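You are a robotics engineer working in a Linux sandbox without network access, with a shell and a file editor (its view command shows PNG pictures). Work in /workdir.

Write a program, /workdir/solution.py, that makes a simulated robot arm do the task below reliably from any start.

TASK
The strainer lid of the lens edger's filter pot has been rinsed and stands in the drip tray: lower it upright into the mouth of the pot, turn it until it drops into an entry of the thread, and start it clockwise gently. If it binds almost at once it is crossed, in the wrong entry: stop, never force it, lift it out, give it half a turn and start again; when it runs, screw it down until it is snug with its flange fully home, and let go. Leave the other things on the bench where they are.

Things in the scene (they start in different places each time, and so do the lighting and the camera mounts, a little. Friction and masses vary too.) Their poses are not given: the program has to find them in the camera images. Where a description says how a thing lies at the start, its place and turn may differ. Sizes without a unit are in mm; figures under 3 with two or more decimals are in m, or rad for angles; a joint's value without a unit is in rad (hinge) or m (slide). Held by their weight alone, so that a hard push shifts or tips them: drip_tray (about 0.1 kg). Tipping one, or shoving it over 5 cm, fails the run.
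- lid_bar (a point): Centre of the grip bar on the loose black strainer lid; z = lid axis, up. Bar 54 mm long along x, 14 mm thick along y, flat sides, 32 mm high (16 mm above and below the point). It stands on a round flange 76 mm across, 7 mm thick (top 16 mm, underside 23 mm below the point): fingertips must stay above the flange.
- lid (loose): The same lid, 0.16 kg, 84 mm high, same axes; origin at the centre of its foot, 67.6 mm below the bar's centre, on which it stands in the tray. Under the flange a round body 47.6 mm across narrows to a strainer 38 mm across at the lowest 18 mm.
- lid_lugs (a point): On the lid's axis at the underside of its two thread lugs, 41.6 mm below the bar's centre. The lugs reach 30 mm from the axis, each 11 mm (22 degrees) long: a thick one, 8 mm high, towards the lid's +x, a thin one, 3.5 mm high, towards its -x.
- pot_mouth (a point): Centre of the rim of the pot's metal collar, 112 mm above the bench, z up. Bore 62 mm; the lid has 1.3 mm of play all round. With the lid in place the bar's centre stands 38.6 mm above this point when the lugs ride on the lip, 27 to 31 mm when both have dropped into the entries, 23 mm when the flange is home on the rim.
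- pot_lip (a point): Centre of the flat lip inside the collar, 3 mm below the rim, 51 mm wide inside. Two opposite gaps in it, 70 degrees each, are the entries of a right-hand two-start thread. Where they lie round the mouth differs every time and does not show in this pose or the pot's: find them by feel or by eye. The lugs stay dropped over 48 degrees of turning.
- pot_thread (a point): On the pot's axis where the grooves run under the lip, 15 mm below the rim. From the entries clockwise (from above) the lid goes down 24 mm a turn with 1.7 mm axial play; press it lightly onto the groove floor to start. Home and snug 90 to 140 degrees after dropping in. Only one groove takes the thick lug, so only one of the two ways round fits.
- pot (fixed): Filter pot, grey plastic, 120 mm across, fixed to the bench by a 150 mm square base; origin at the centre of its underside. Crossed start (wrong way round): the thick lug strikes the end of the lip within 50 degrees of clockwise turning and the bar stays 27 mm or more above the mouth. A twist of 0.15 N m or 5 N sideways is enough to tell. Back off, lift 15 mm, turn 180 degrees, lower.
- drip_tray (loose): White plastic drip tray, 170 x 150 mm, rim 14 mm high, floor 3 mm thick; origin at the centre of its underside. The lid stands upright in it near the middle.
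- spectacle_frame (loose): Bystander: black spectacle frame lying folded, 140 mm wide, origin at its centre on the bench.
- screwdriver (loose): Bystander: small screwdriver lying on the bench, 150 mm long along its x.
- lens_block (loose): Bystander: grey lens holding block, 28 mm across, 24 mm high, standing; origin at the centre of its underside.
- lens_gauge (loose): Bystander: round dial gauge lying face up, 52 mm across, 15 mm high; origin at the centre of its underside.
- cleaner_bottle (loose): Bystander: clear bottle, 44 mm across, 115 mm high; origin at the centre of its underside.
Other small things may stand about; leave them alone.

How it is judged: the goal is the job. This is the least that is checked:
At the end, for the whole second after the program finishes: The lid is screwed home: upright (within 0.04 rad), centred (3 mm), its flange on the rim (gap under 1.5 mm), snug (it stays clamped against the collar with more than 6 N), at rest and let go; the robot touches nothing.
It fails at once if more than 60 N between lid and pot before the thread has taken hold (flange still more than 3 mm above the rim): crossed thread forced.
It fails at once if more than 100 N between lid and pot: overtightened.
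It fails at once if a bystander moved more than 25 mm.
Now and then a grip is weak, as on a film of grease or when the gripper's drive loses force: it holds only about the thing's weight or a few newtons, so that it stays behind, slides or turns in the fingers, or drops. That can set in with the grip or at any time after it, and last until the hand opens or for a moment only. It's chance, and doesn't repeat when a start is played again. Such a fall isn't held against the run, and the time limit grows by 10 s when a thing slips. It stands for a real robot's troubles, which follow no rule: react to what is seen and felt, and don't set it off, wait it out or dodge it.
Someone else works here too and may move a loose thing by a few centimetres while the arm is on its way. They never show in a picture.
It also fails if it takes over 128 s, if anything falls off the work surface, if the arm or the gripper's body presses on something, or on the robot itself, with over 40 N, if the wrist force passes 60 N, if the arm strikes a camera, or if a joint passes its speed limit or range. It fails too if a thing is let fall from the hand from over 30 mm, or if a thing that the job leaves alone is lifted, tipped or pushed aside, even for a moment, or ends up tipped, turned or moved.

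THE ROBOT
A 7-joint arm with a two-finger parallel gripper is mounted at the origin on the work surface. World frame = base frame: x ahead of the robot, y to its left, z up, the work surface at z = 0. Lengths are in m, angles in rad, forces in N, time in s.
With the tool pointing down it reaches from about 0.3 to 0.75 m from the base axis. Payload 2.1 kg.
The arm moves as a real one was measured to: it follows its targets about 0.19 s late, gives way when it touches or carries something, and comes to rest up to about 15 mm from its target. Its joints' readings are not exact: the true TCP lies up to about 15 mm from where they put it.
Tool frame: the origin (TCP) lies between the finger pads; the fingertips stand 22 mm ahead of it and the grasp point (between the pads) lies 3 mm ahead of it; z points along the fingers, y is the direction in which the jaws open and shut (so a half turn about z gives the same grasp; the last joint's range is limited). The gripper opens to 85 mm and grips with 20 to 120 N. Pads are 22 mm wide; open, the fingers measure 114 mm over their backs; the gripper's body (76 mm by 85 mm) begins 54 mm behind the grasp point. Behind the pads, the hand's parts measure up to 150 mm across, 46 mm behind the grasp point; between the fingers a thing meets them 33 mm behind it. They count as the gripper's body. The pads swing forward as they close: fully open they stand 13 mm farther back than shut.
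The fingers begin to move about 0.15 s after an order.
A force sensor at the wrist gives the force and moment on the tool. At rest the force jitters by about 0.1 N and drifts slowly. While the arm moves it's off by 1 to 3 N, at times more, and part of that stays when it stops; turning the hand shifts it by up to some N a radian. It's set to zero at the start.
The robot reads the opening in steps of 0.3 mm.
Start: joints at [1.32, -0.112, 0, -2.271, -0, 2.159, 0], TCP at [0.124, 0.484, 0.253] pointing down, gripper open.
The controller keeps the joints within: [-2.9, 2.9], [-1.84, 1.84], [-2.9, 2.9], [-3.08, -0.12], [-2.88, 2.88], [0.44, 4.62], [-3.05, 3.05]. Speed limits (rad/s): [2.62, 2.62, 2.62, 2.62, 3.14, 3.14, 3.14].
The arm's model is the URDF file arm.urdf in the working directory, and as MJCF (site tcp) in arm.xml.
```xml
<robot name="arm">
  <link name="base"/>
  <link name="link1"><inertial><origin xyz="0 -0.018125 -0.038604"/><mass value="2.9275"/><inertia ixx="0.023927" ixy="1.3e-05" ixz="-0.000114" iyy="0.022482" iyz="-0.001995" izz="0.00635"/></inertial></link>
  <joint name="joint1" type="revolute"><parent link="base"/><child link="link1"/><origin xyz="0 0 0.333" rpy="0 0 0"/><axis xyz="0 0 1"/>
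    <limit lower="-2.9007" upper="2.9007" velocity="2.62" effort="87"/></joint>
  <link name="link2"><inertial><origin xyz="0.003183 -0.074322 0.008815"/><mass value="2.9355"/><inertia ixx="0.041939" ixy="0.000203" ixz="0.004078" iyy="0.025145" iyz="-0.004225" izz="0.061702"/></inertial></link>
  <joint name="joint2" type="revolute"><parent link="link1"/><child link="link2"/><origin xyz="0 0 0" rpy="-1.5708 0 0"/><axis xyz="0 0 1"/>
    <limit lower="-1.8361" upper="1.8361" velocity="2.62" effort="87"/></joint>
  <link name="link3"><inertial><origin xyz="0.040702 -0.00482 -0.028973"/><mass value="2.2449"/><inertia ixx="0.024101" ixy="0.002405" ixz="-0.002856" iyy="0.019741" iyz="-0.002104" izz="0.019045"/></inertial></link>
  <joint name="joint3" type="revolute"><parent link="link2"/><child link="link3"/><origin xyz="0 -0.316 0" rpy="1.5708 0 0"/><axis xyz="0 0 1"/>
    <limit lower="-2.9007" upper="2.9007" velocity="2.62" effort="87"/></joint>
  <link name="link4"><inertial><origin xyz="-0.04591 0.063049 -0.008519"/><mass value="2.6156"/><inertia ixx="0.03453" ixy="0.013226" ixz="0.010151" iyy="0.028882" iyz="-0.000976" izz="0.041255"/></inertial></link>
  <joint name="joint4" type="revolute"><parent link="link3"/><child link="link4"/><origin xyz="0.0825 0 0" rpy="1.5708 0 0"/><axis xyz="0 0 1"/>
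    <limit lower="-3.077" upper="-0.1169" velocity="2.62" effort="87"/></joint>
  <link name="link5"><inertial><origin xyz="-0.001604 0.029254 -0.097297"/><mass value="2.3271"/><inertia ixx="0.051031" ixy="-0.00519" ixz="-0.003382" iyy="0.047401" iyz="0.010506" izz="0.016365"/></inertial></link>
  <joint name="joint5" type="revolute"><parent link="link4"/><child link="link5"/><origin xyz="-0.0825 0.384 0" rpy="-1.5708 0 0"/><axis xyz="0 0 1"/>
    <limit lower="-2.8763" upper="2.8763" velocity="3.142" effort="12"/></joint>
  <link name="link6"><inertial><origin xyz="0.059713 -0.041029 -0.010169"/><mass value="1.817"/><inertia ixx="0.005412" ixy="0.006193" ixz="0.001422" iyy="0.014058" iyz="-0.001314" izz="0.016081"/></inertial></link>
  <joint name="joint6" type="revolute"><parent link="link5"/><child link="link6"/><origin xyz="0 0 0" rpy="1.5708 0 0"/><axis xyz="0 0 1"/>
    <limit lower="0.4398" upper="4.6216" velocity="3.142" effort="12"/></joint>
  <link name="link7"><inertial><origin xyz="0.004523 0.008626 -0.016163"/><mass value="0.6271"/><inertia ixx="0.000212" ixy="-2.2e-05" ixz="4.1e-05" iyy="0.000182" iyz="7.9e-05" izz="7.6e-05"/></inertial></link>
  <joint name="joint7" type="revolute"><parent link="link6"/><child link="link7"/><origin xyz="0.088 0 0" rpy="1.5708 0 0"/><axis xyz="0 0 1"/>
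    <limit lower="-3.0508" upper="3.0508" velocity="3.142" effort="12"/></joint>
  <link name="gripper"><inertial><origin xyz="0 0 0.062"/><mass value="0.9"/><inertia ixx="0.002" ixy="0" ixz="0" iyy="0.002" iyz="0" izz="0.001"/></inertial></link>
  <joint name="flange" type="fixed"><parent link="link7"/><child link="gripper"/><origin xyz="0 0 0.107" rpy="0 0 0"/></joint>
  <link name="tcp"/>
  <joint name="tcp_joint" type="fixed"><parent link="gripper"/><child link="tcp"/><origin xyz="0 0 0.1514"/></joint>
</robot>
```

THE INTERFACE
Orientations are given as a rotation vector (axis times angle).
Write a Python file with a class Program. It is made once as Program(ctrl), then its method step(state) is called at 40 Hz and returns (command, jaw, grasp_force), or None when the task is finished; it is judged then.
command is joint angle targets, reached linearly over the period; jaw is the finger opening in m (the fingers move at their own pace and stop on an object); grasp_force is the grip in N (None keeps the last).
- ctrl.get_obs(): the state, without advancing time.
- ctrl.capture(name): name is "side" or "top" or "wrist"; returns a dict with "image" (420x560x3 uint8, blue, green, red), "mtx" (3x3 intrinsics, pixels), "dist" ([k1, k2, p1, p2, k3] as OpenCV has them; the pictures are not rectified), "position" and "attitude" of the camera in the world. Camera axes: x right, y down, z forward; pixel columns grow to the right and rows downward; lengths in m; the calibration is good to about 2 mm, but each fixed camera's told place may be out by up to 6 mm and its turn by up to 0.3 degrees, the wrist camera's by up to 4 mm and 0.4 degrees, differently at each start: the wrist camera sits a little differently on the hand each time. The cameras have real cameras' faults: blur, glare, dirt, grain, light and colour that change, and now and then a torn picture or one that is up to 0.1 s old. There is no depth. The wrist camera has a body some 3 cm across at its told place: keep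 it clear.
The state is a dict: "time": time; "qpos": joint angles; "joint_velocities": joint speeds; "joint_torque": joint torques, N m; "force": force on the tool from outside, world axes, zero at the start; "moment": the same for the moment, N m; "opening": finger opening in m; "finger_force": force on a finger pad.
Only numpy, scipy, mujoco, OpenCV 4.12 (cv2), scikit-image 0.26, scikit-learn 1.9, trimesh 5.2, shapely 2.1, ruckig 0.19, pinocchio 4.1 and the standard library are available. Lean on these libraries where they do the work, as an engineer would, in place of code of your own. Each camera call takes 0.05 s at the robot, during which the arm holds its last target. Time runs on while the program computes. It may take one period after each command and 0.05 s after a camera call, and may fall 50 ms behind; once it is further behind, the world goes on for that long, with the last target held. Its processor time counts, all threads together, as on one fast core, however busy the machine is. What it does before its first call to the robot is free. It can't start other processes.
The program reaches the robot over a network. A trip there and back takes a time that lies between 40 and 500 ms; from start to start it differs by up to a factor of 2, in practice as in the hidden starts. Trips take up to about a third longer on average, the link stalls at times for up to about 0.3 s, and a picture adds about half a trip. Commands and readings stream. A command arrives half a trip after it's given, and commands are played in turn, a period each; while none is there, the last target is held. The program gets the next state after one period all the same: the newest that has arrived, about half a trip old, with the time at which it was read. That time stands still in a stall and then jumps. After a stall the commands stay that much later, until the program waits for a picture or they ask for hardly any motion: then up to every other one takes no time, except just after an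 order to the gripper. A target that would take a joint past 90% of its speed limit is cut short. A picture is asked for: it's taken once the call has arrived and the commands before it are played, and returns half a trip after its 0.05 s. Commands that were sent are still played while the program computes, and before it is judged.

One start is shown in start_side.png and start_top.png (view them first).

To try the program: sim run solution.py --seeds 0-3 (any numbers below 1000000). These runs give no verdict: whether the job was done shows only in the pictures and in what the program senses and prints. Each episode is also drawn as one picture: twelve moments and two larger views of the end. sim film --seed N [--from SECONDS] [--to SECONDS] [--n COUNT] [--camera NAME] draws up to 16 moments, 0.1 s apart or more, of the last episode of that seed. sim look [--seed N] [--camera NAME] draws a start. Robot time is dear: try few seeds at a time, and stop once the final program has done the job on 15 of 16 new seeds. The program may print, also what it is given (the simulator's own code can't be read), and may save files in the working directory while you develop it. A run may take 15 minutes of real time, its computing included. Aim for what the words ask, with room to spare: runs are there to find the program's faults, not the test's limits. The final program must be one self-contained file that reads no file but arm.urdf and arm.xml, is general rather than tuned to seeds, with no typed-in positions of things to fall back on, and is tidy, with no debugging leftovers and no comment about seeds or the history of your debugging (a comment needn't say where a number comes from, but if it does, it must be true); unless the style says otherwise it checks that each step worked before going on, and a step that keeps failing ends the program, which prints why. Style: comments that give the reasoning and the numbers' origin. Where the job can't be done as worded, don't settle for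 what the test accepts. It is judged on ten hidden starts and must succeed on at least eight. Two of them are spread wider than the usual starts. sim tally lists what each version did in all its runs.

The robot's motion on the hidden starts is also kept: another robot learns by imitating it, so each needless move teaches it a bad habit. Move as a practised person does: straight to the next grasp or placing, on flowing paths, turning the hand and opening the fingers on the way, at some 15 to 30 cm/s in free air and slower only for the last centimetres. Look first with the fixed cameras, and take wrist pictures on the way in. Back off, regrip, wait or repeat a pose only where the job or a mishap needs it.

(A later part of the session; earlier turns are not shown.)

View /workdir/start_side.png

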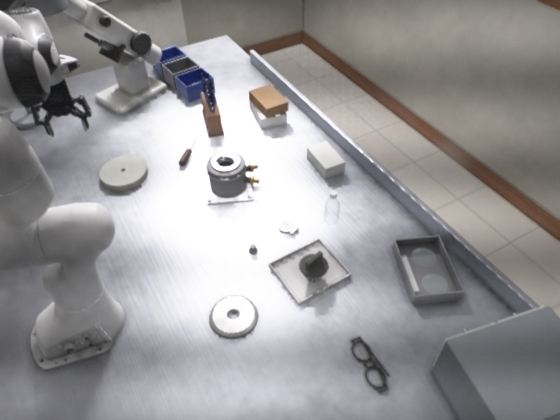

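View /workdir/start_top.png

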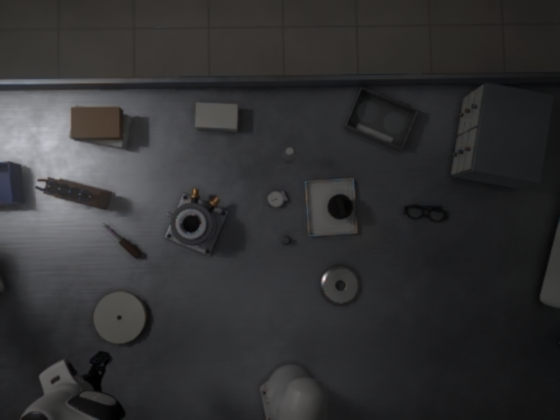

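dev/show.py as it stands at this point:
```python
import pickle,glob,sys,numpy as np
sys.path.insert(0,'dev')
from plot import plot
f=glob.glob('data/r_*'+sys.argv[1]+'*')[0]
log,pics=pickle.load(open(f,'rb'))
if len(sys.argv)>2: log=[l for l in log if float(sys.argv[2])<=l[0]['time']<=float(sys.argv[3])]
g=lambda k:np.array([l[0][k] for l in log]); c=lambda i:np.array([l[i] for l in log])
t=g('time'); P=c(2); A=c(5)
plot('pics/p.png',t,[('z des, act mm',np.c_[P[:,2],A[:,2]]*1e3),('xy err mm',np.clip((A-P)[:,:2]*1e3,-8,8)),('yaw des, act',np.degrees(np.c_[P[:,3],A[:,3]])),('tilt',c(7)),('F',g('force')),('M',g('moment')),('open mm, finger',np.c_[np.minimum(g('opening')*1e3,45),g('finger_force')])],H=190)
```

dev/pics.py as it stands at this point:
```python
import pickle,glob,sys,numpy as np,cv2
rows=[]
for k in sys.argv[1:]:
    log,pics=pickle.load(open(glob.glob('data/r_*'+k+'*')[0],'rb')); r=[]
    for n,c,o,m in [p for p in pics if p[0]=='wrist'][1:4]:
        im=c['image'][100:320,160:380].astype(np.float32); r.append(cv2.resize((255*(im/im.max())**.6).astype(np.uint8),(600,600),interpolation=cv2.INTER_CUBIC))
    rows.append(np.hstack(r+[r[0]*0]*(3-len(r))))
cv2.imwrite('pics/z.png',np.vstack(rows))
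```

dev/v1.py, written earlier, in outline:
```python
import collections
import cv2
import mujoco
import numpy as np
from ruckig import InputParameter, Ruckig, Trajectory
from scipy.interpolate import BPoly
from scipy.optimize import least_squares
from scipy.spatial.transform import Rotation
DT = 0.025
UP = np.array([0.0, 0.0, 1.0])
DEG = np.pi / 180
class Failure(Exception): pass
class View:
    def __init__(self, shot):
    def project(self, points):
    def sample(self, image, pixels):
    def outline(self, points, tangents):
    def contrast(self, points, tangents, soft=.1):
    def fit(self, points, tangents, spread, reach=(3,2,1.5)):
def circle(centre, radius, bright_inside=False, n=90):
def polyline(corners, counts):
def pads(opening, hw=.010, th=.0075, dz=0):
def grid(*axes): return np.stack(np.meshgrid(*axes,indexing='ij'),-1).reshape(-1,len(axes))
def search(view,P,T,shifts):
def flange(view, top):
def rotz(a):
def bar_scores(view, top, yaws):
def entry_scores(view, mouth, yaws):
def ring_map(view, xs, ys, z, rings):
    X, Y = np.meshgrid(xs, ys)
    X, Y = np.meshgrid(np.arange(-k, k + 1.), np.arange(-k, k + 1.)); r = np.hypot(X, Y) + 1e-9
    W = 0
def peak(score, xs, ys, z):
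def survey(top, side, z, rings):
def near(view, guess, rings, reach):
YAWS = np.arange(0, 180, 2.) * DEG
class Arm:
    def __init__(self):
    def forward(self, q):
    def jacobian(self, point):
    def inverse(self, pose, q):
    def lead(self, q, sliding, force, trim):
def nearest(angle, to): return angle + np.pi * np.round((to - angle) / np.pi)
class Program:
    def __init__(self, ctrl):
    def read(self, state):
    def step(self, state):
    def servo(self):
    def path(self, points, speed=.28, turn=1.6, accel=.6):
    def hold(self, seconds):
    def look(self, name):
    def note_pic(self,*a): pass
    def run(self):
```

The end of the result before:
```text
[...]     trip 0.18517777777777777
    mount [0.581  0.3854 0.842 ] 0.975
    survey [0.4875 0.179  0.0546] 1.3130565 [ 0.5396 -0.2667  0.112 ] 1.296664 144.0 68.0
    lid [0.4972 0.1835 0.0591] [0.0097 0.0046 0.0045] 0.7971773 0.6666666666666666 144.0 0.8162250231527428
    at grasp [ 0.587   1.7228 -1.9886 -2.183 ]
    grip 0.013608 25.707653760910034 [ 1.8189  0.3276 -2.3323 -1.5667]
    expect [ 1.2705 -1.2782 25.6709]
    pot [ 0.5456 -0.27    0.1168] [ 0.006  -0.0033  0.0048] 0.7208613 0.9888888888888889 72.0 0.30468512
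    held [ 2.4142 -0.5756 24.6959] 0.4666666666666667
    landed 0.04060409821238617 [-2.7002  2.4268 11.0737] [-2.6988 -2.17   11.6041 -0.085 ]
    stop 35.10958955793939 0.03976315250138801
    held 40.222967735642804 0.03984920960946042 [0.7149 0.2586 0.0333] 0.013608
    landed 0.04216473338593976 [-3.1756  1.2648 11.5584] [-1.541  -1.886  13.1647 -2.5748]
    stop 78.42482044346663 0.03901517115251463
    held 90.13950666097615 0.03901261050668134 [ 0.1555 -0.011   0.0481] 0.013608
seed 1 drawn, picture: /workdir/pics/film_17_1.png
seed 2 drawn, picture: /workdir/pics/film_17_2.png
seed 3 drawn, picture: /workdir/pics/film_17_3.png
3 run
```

```bash
cd /workdir; python dev/show.py 885675717643 5 16; cp pics/p.png pics/p1.png; python dev/show.py 885633039065 5 16;  cp pics/p.png pics/p2.png; python dev/show.py 885526941566 5 40; python dev/pics.py 885675717643 885633039065 885526941566
```

View /workdir/pics/p1.png

View /workdir/pics/p2.png

View /workdir/pics/p.png

View /workdir/pics/z.png

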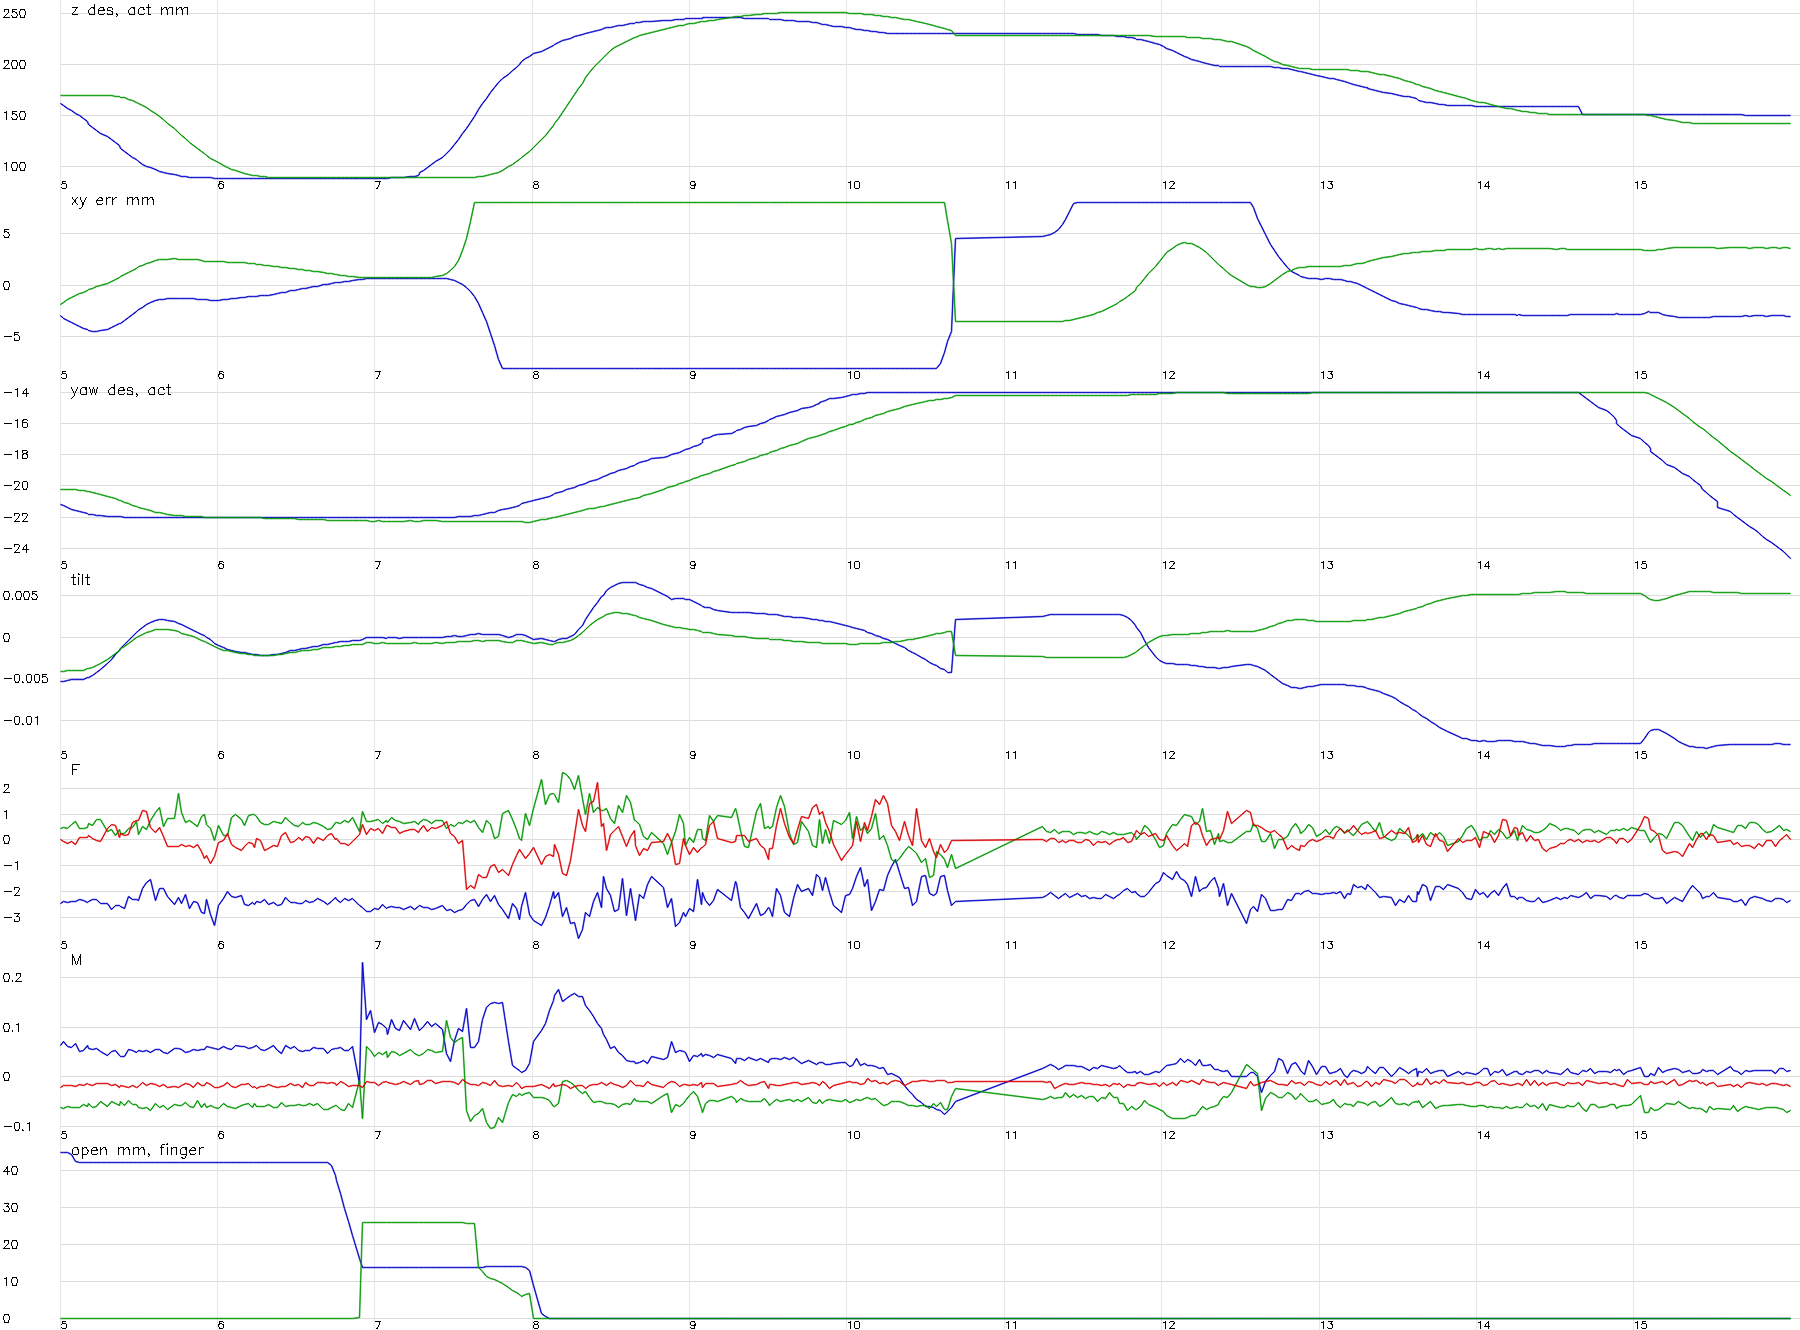

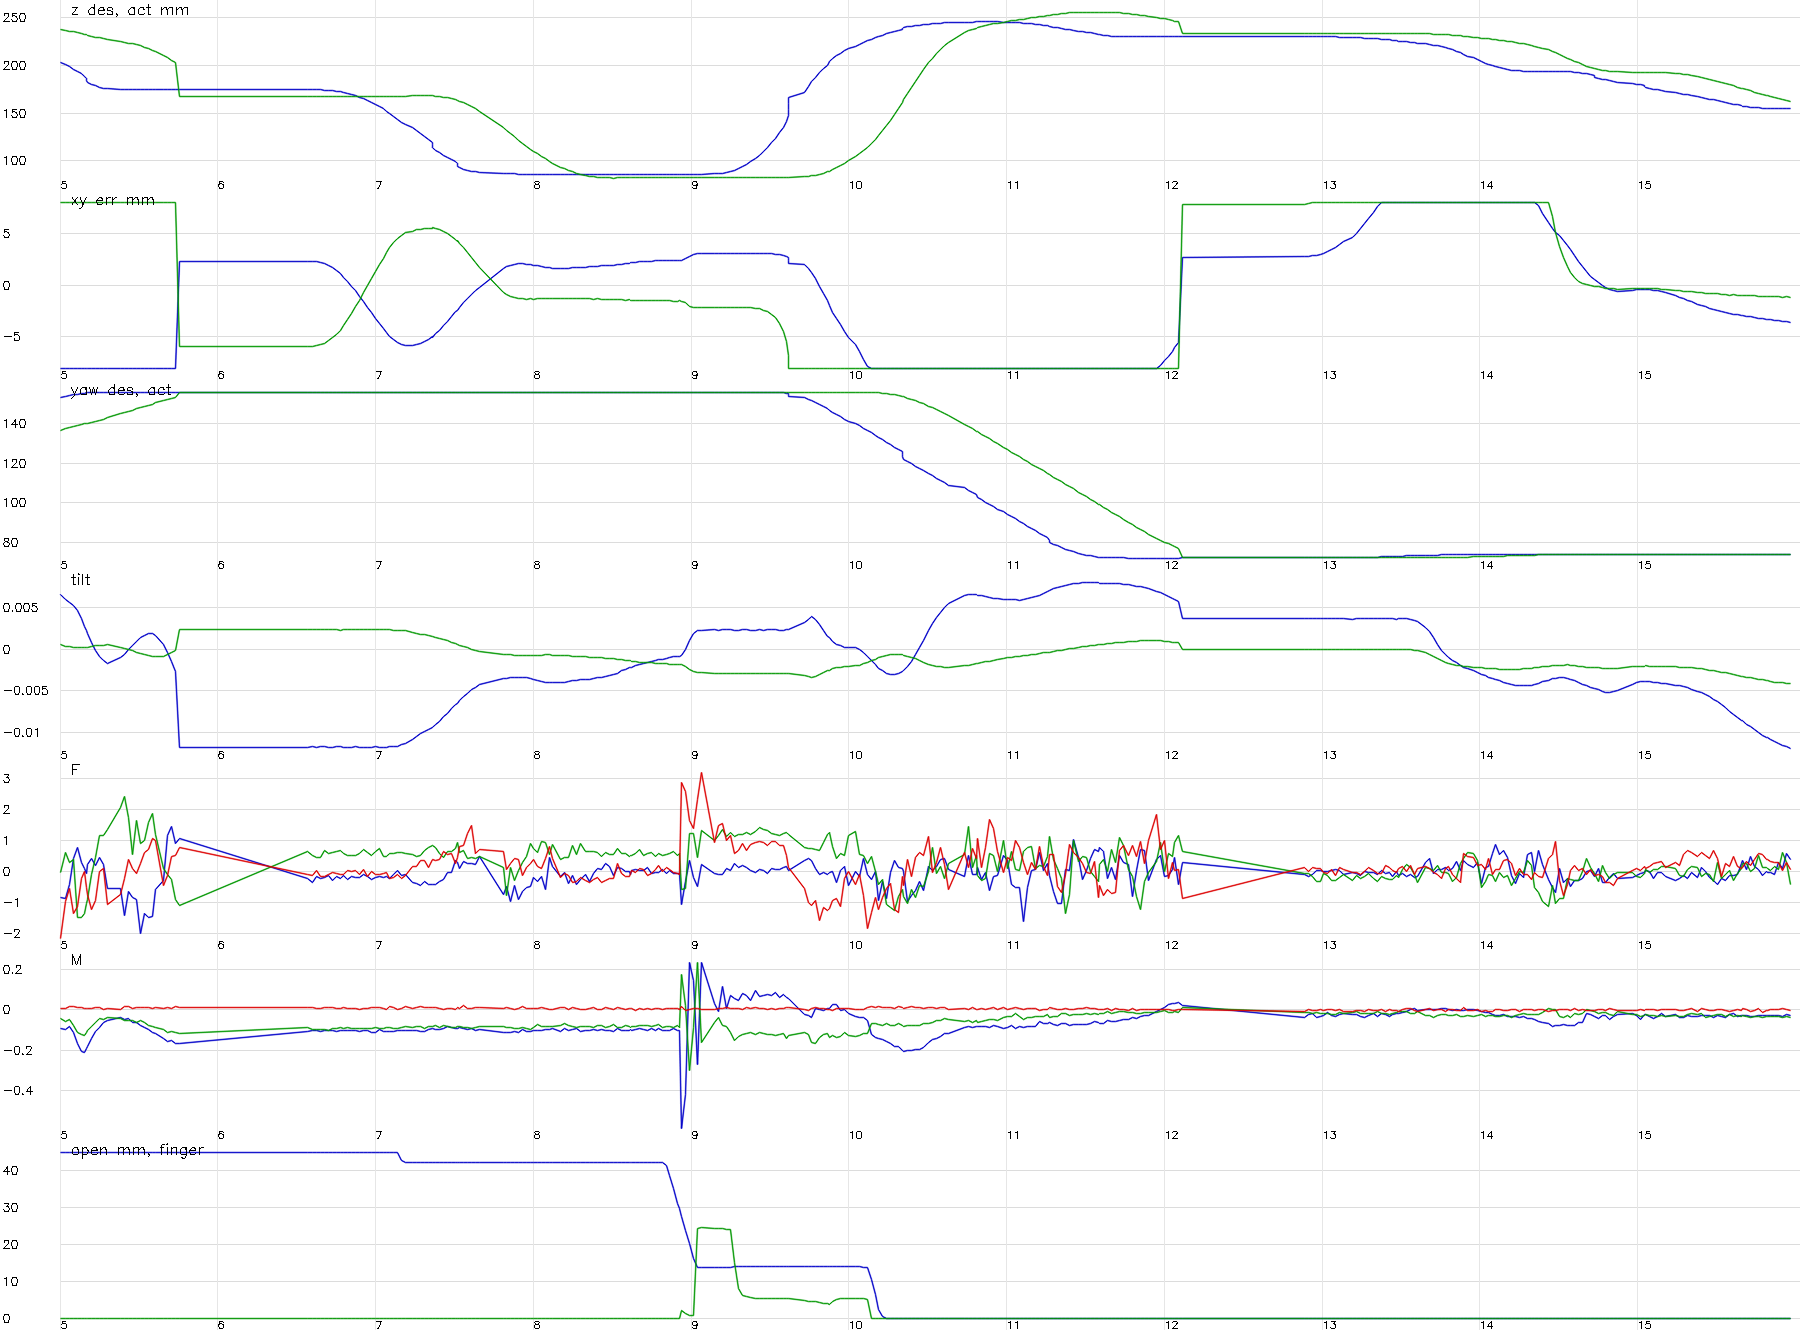

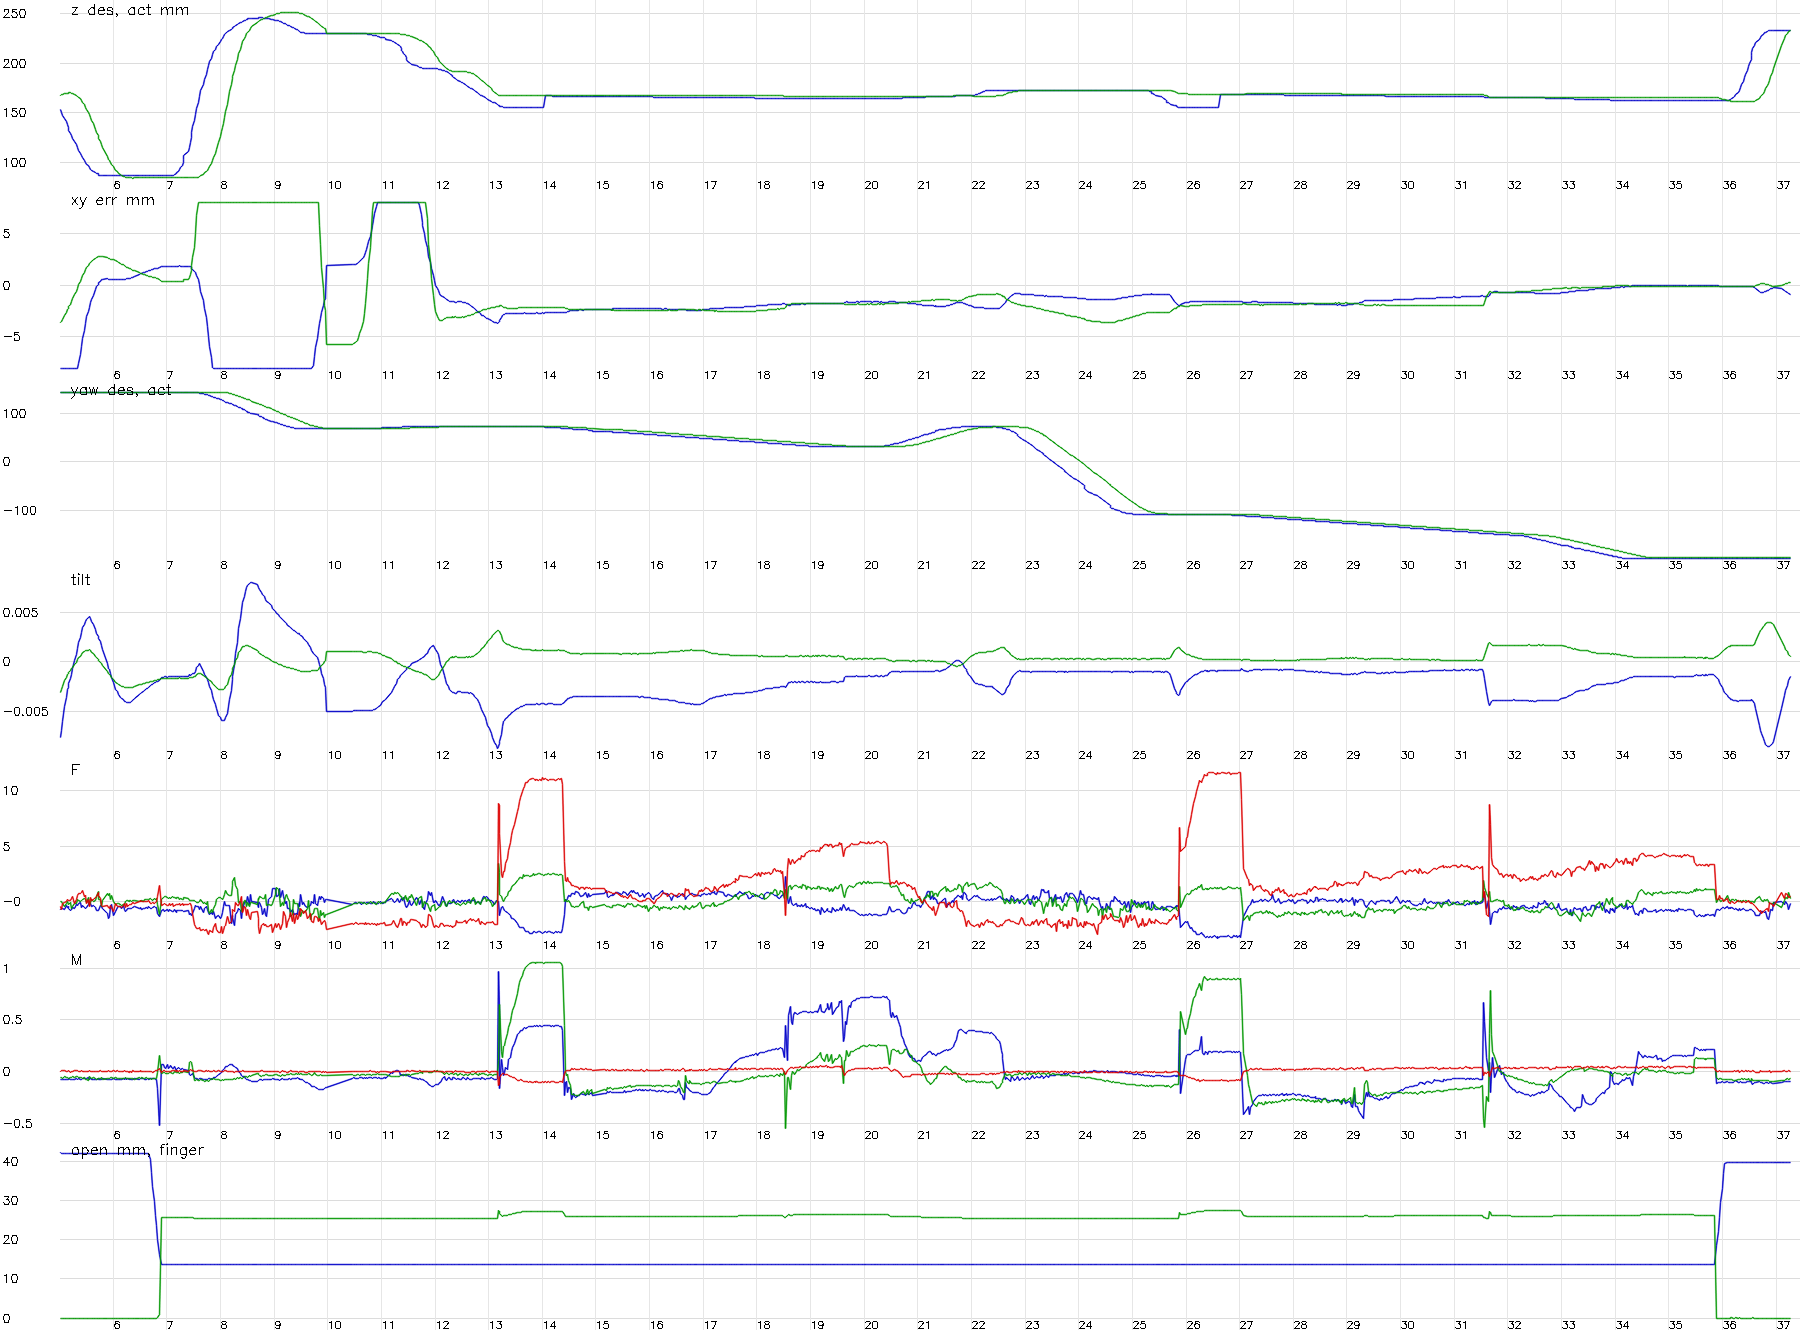

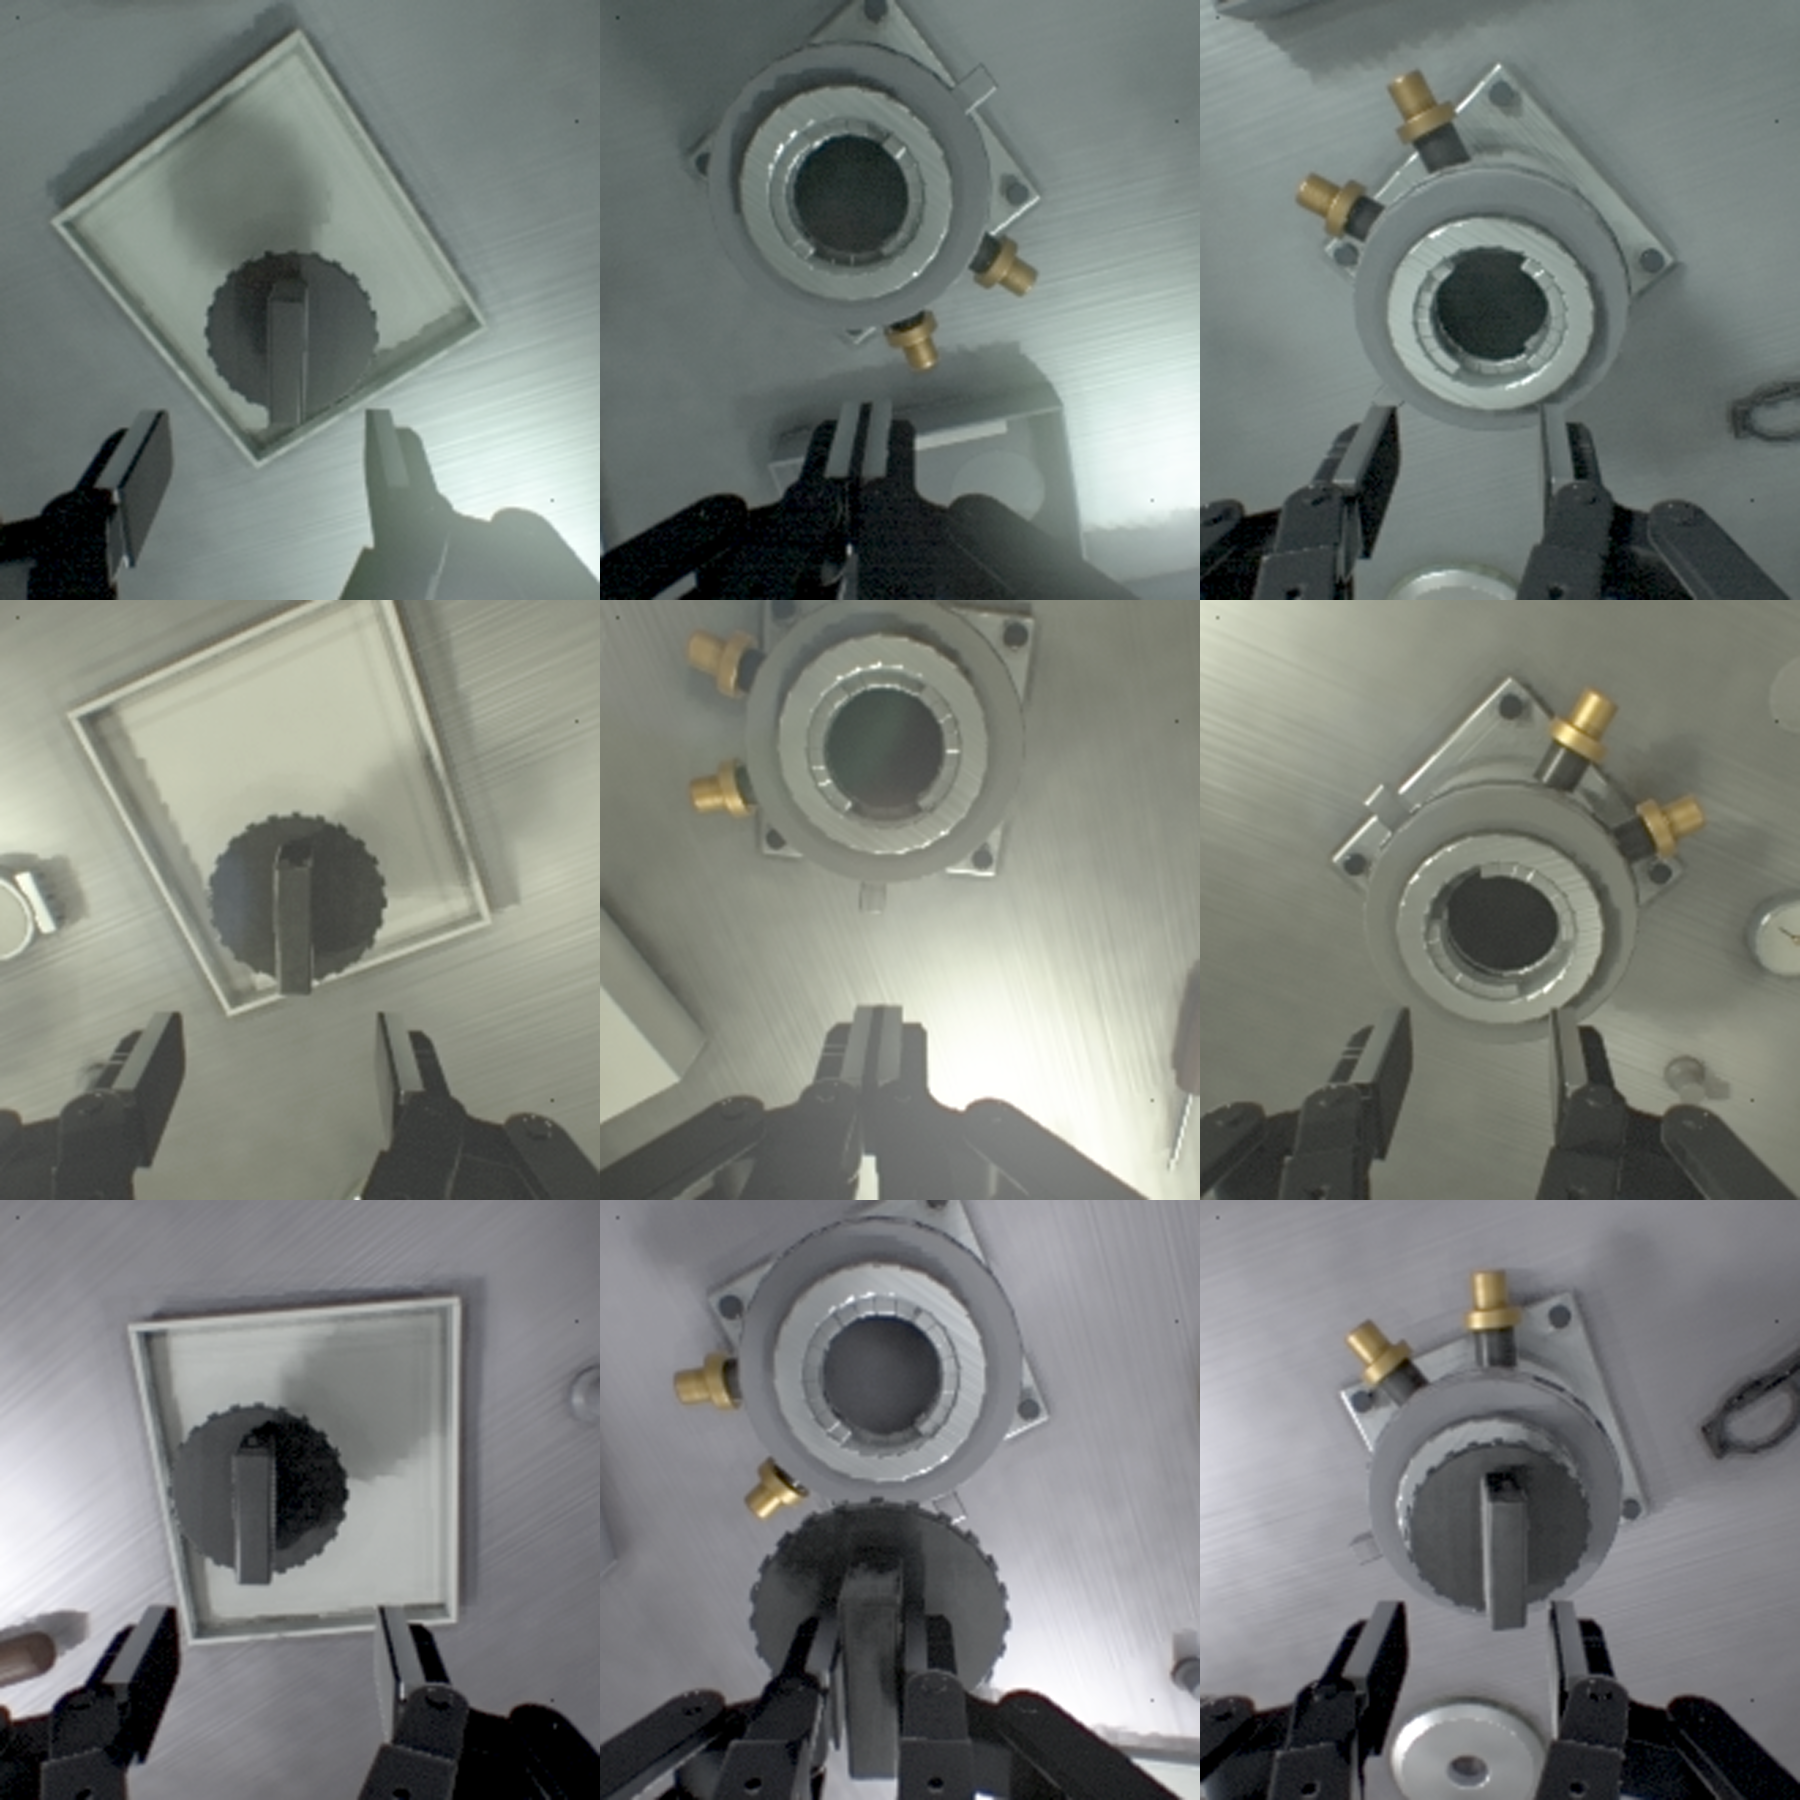

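```bash
cd /workdir; sim film --seed 1 --from 7.3 --to 9 --n 12 --camera wrist; cat > dev/id.py <<'E'
import pickle,glob,sys
sys.path.insert(0,'dev')
from v1 import *
from scipy.signal import savgol_filter
A=Arm(); np.set_printoptions(precision=3,suppress=True,linewidth=170)
segs=[]
for f in sorted(glob.glob('data/g_*'))+sorted(glob.glob('data/r_*')):
    log,pics=pickle.load(open(f,'rb'))
    g=lambda k:np.array([l[0][k] for l in log])
    t=g('time'); q=g('qpos'); qc=np.array([l[1] for l in log]); v=g('joint_velocities'); tau=g('joint_torque'); op=g('opening'); F=g('force')
    cuts=[0]+[i+1 for i in np.where(np.diff(t)>.3)[0]]+[len(t)]
    for a,b in zip(cuts[:-1],cuts[1:]):
        if '/r_' in f:
            if a>100: continue
        if b-a<40: continue
        s=slice(a,b); tt,iu=np.unique(t[s],return_index=True); tu=np.arange(tt[0],tt[-1],.025)
        I=lambda X:np.array([np.interp(tu,tt,X[s][iu,j]) for j in range(7)]).T
        Q,V,T=I(q),I(v),I(tau); Ac=savgol_filter(V,7,2,deriv=1,delta=.025,axis=0)
        G=[];ID=[];JF=[]
        for x,w,ac in zip(Q,V,Ac):
            d=A.data; d.qpos[:]=x; d.qvel[:]=0; mujoco.mj_forward(A.model,d); G.append(d.qfrc_bias.copy())
            d.qvel[:]=w; mujoco.mj_forward(A.model,d); r=np.zeros(7); mujoco.mj_mulM(A.model,d,r,ac); ID.append(r+d.qfrc_bias)
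            p,R=A.forward(x); JF.append(A.jacobian(p-.1514*R[:,2]))
        segs.append(dict(t=tu,q=Q,v=V,a=Ac,tau=T,G=np.array(G),ID=np.array(ID),J=np.array(JF),tc=t[a]+.025*np.arange(b-a),qc=qc[s]))
print(len(segs))
def res(p):
    r=[]
    for s,d in zip(segs,p[18:]):
        qc=np.array([np.interp(s['t']-d,s['tc'],s['qc'][:,j]) for j in range(7)]).T; e=qc-s['q']; J=s['J']
        w=np.repeat(p[7:9],3)*np.einsum('nij,nj->ni',J,e)-np.repeat(p[16:18],3)*np.einsum('nij,nj->ni',J,s['v'])
        r.append((p[:7]*e-p[9:16]*s['v']+np.einsum('nij,ni->nj',J,w)-(s['tau']-s['G']))[4:].ravel())
    return np.concatenate(r)
o=least_squares(res,np.r_[40,30,50,25,35,25,10,400,12,4,6,5,5,3,2,1,37,2,[.3]*len(segs)],loss='cauchy',f_scale=.1,x_scale='jac',max_nfev=40)
print(o.x[:18],o.x[18:],np.median(np.abs(o.fun.reshape(-1,7)),0))
C=lambda k:np.concatenate([s[k] for s in segs]); v=C('v'); r=C('tau')-C('ID'); G=C('G'); q=C('q'); a=C('a'); J=C('J')
for j in (0,1,2,3,5,6):
    m=np.abs(v[:,j])>.012
    X=np.c_[np.sign(v[:,j]),v[:,j],np.ones(len(v)),G[:,j],np.sign(v[:,j])*np.abs(G[:,j]),a[:,j],q[:,j]][m]
    for cols in ([0,1,2],[0,1,2,3],[0,1,2,3,4,5,6]):
        c=least_squares(lambda c:X[:,cols]@c-r[m,j],np.zeros(len(cols)),loss='soft_l1',f_scale=.05); print(j+1,m.sum(),c.x,np.std(c.fun).round(3))
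E
python dev/id.py
```

```text
picture: /workdir/pics/part_0_1.png
33
[ 40.612  34.466  53.598  23.942  32.951  26.222  13.911 379.547  11.943   5.316   7.416   1.166   5.177  -0.806   2.42    1.721  35.623   1.619] [0.378 0.344 0.363 0.403 0.368 0.455 0.374 0.436 0.346 0.388 0.404 0.389 0.404 0.465 0.511 0.541 0.52  0.57  0.536 0.586 0.595 0.478 0.511 0.485 0.511 0.517 0.519 0.503
 0.585 0.369 0.328 0.527 0.369] [0.041 0.074 0.052 0.063 0.019 0.035 0.039]
1 1750 [ 0.639 -0.17  -0.012] 0.221
1 1750 [ 0.639 -0.17  -0.012  0.   ] 0.221
1 1750 [ 0.78  -0.234 -0.163 -3.366  0.528  0.032  0.4  ] 0.116
2 1922 [ 0.954 -0.292 -1.374] 0.186
2 1922 [ 1.044 -0.529 -0.991  0.013] 0.133
2 1922 [ 0.606 -0.16   0.944  0.079  0.013 -0.008  2.03 ] 0.089
3 91 [0.519 0.677 0.222] 0.136
3 91 [ 0.583  1.6    0.207 -0.418] 0.136
3 91 [ 0.468  2.318  0.165 -1.393  1.378  0.089 -6.232] 0.134
4 2120 [0.697 0.011 0.894] 0.099
4 2120 [ 0.705 -0.037 -1.462  0.104] 0.075
4 2120 [ 0.104 -0.089 -1.64   0.108  0.027 -0.026 -0.047] 0.072
6 1462 [0.725 0.116 0.143] 0.039
6 1462 [ 0.729  0.119 -0.289  0.179] 0.039
6 1462 [ 0.023  0.124  0.408 -0.083  0.29   0.014 -0.026] 0.038
7 2454 [ 0.335 -0.053 -0.007] 0.023
7 2454 [ 0.335 -0.053 -0.007 -1.971] 0.023
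7 2454 [  0.342  -0.056  -0.008  -3.825 -11.724  -0.004  -0.001] 0.022
```

View /workdir/pics/part_0_1.png

View /workdir/pics/film_17_2.png

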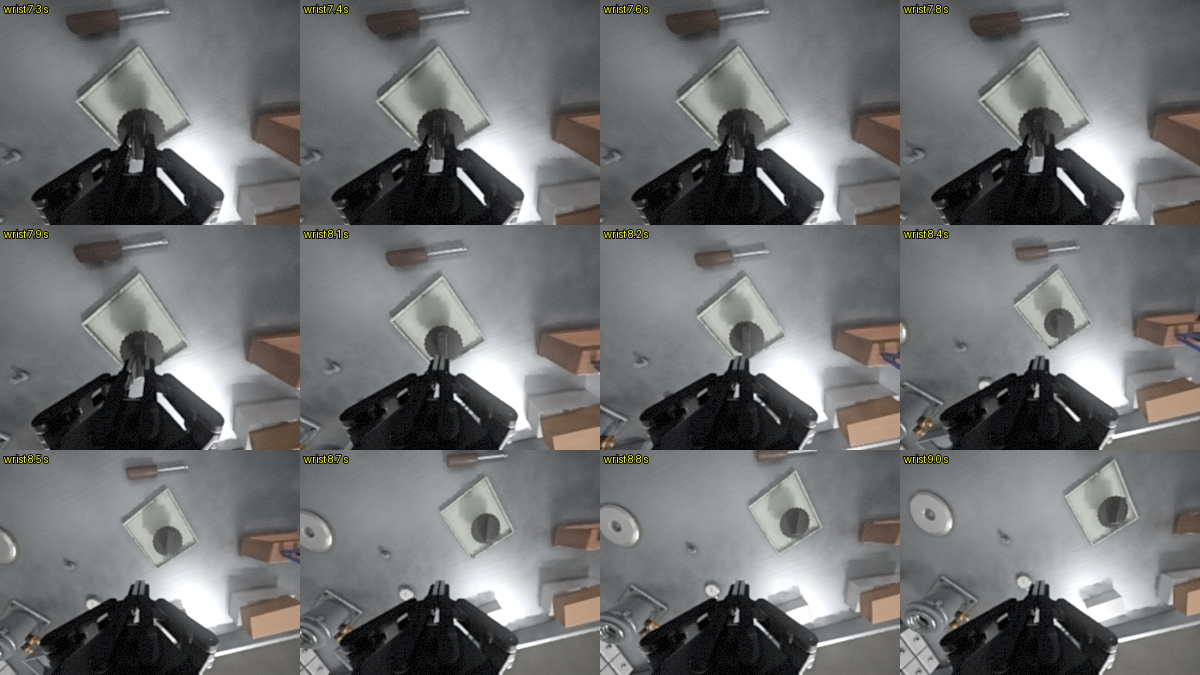

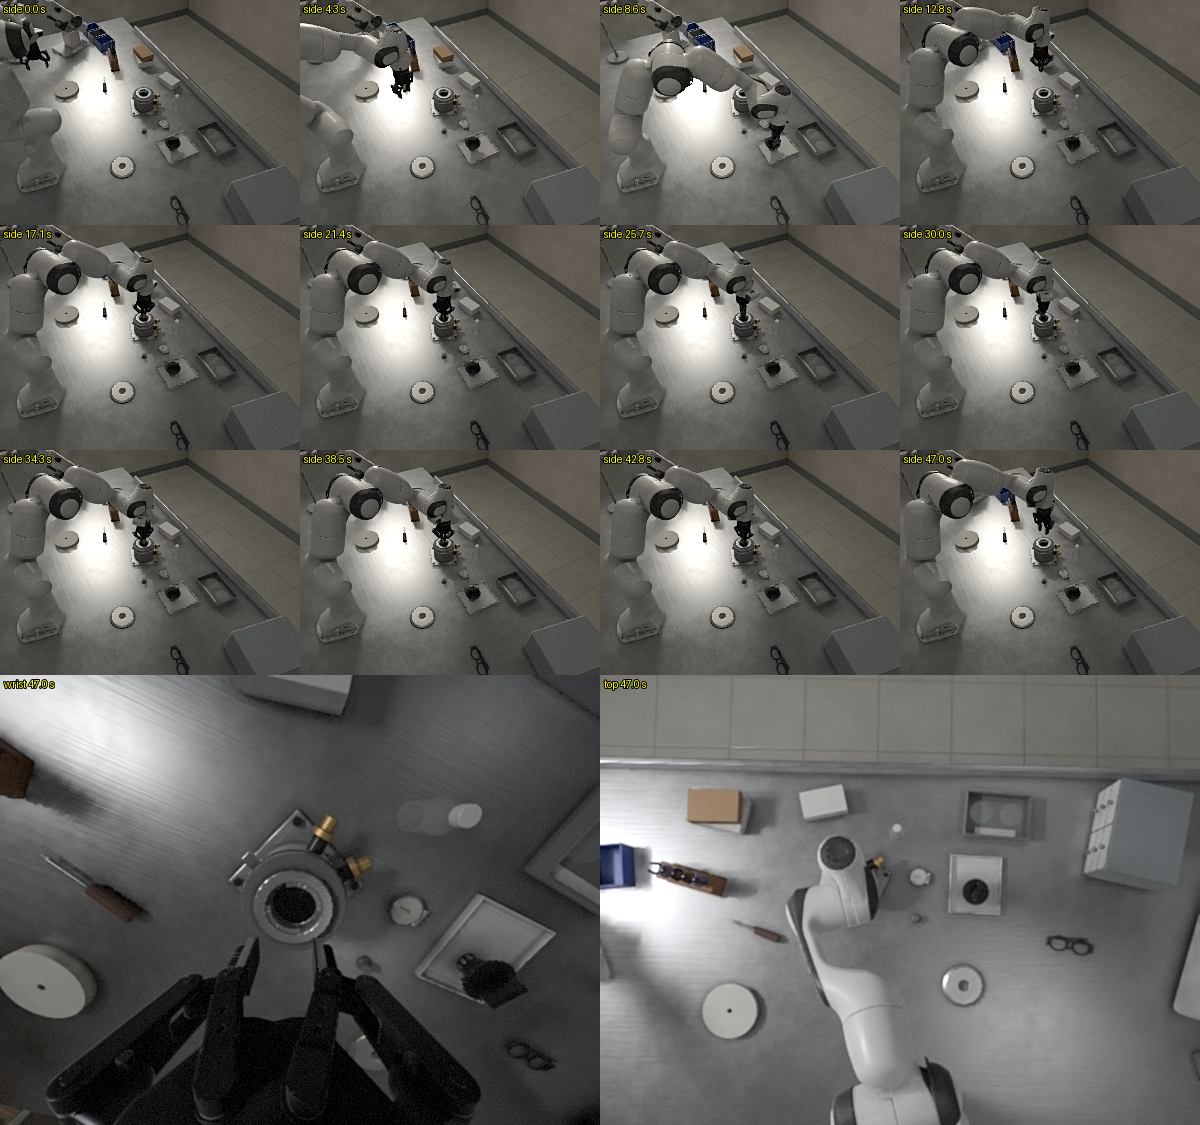

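```bash
cd /workdir; cat > dev/dump.py <<'E'
import pickle,glob,sys,numpy as np
np.set_printoptions(precision=2,suppress=True,linewidth=200)
log,pics=pickle.load(open(glob.glob('data/r_*'+sys.argv[1]+'*')[0],'rb'))
for l in log[::int(sys.argv[4]) if len(sys.argv)>4 else 1]:
    s=l[0]
    if float(sys.argv[2])<=s['time']<=float(sys.argv[3]): print('%.2f'%s['time'],l[5]*[1e3,1e3,1e3,57.3],s['force'],s['moment'],'%.1f %.1f'%(s['opening']*1e3,s['finger_force']))
E
python dev/dump.py 885633039065 8.75 9.2; python dev/dump.py 281160575 8.25 8.6; sim film --seed 2 --from 8.7 --to 9.3 --n 6 --camera wrist
```

```text
8.75 [ 585.94 -191.52   82.13  155.75] [-0.05  0.61 -0.07] [-0.09 -0.08  0.  ] 42.1 0.0
8.78 [ 585.97 -191.54   82.16  155.75] [-0.02  0.5   0.07] [-0.11 -0.08  0.  ] 42.1 0.0
8.79 [ 585.99 -191.53   82.14  155.75] [-0.03  0.59  0.21] [-0.09 -0.07  0.01] 42.1 0.0
8.82 [ 585.99 -191.53   82.14  155.75] [0.08 0.52 0.02] [-0.1  -0.09  0.  ] 42.1 0.0
8.84 [ 586.01 -191.54   82.11  155.76] [-0.06  0.54  0.15] [-0.1  -0.08  0.01] 41.5 0.0
8.87 [ 586.03 -191.53   82.12  155.75] [0.04 0.6  0.08] [-0.1  -0.09  0.01] 38.6 0.0
8.89 [ 586.02 -191.56   82.1   155.75] [-0.06  0.65 -0.03] [-0.09 -0.09  0.01] 35.0 0.0
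8.92 [ 586.01 -191.56   82.06  155.75] [-0.07  0.52 -0.06] [-0.1  -0.08  0.  ] 31.1 0.0
8.93 [ 586.   -191.54   82.05  155.76] [-0.06  0.59 -0.1 ] [-0.11 -0.09 -0.  ] 29.8 0.0
8.94 [ 586.   -191.55   82.04  155.75] [-1.08 -0.57  2.88] [-0.58  0.17  0.02] 27.5 2.0
8.97 [ 586.17 -191.74   82.21  155.74] [-0.31 -0.53  2.6 ] [-0.42  0.02 -0.  ] 23.7 1.3
8.99 [ 586.36 -192.06   82.48  155.72] [0.37 1.25 1.66] [ 0.23 -0.3   0.  ] 20.1 0.7
9.02 [ 586.56 -192.14   82.61  155.72] [-0.17  1.23  1.39] [ 0.14 -0.09  0.  ] 16.2 0.6
9.04 [ 586.66 -192.16   82.63  155.72] [-0.46  0.45  2.33] [-0.27  0.24  0.01] 13.6 24.2
9.07 [ 586.66 -192.17   82.66  155.72] [0.24 1.34 3.22] [ 0.24 -0.16  0.  ] 13.6 24.7
9.15 [ 586.7  -192.16   82.67  155.72] [-0.06  1.    0.94] [ 0.03 -0.06  0.  ] 13.6 24.2
9.18 [ 586.68 -192.15   82.66  155.72] [-0.1   1.18  1.49] [-0.01 -0.04  0.01] 13.6 24.4
9.20 [ 586.69 -192.16   82.67  155.72] [-0.11  1.36  1.55] [ 0.12 -0.08  0.  ] 13.6 24.3
8.25 [511.07 -75.29  80.51 129.85] [-2.04 -0.62  0.24] [-0.1   0.02 -0.  ] 42.1 0.0
8.28 [511.1  -75.3   80.51 129.85] [-1.97 -0.49  0.08] [-0.11  0.02 -0.  ] 42.1 0.0
8.30 [511.1  -75.31  80.52 129.85] [-1.94 -0.56  0.1 ] [-0.11  0.01 -0.  ] 42.1 0.0
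8.32 [511.11 -75.33  80.52 129.85] [-2.07 -0.78  0.2 ] [-0.1   0.01 -0.  ] 42.1 0.0
8.35 [511.14 -75.36  80.53 129.85] [-2.16 -0.68  0.36] [-0.1   0.01 -0.01] 39.5 0.0
8.38 [511.27 -75.37  80.57 129.85] [-1.54 -0.32  3.44] [ 0.12 -0.25 -0.01] 36.0 2.0
8.48 [512.69 -76.01  81.61 129.8 ] [-2.51 -0.99  2.49] [-0.19  0.16 -0.  ] 20.1 0.8
8.51 [512.72 -76.25  81.72 129.77] [-3.5  -0.98  4.08] [-0.34  0.4   0.01] 16.2 2.4
8.53 [512.7  -76.44  81.76 129.75] [-3.11 -0.39  4.59] [-0.05  0.22 -0.  ] 13.9 8.1
8.55 [512.85 -76.57  81.91 129.74] [-1.51 -1.09  0.14] [-0.26 -0.16  0.01] 13.3 43.9
8.57 [512.86 -76.67  81.91 129.73] [-1.76 -0.48  1.57] [-0.01 -0.09 -0.01] 13.3 44.6
8.60 [512.83 -76.66  81.89 129.73] [-1.91 -0.54  1.58] [-0.11 -0.03 -0.01] 13.3 44.4
picture: /workdir/pics/part_1_2.png
```

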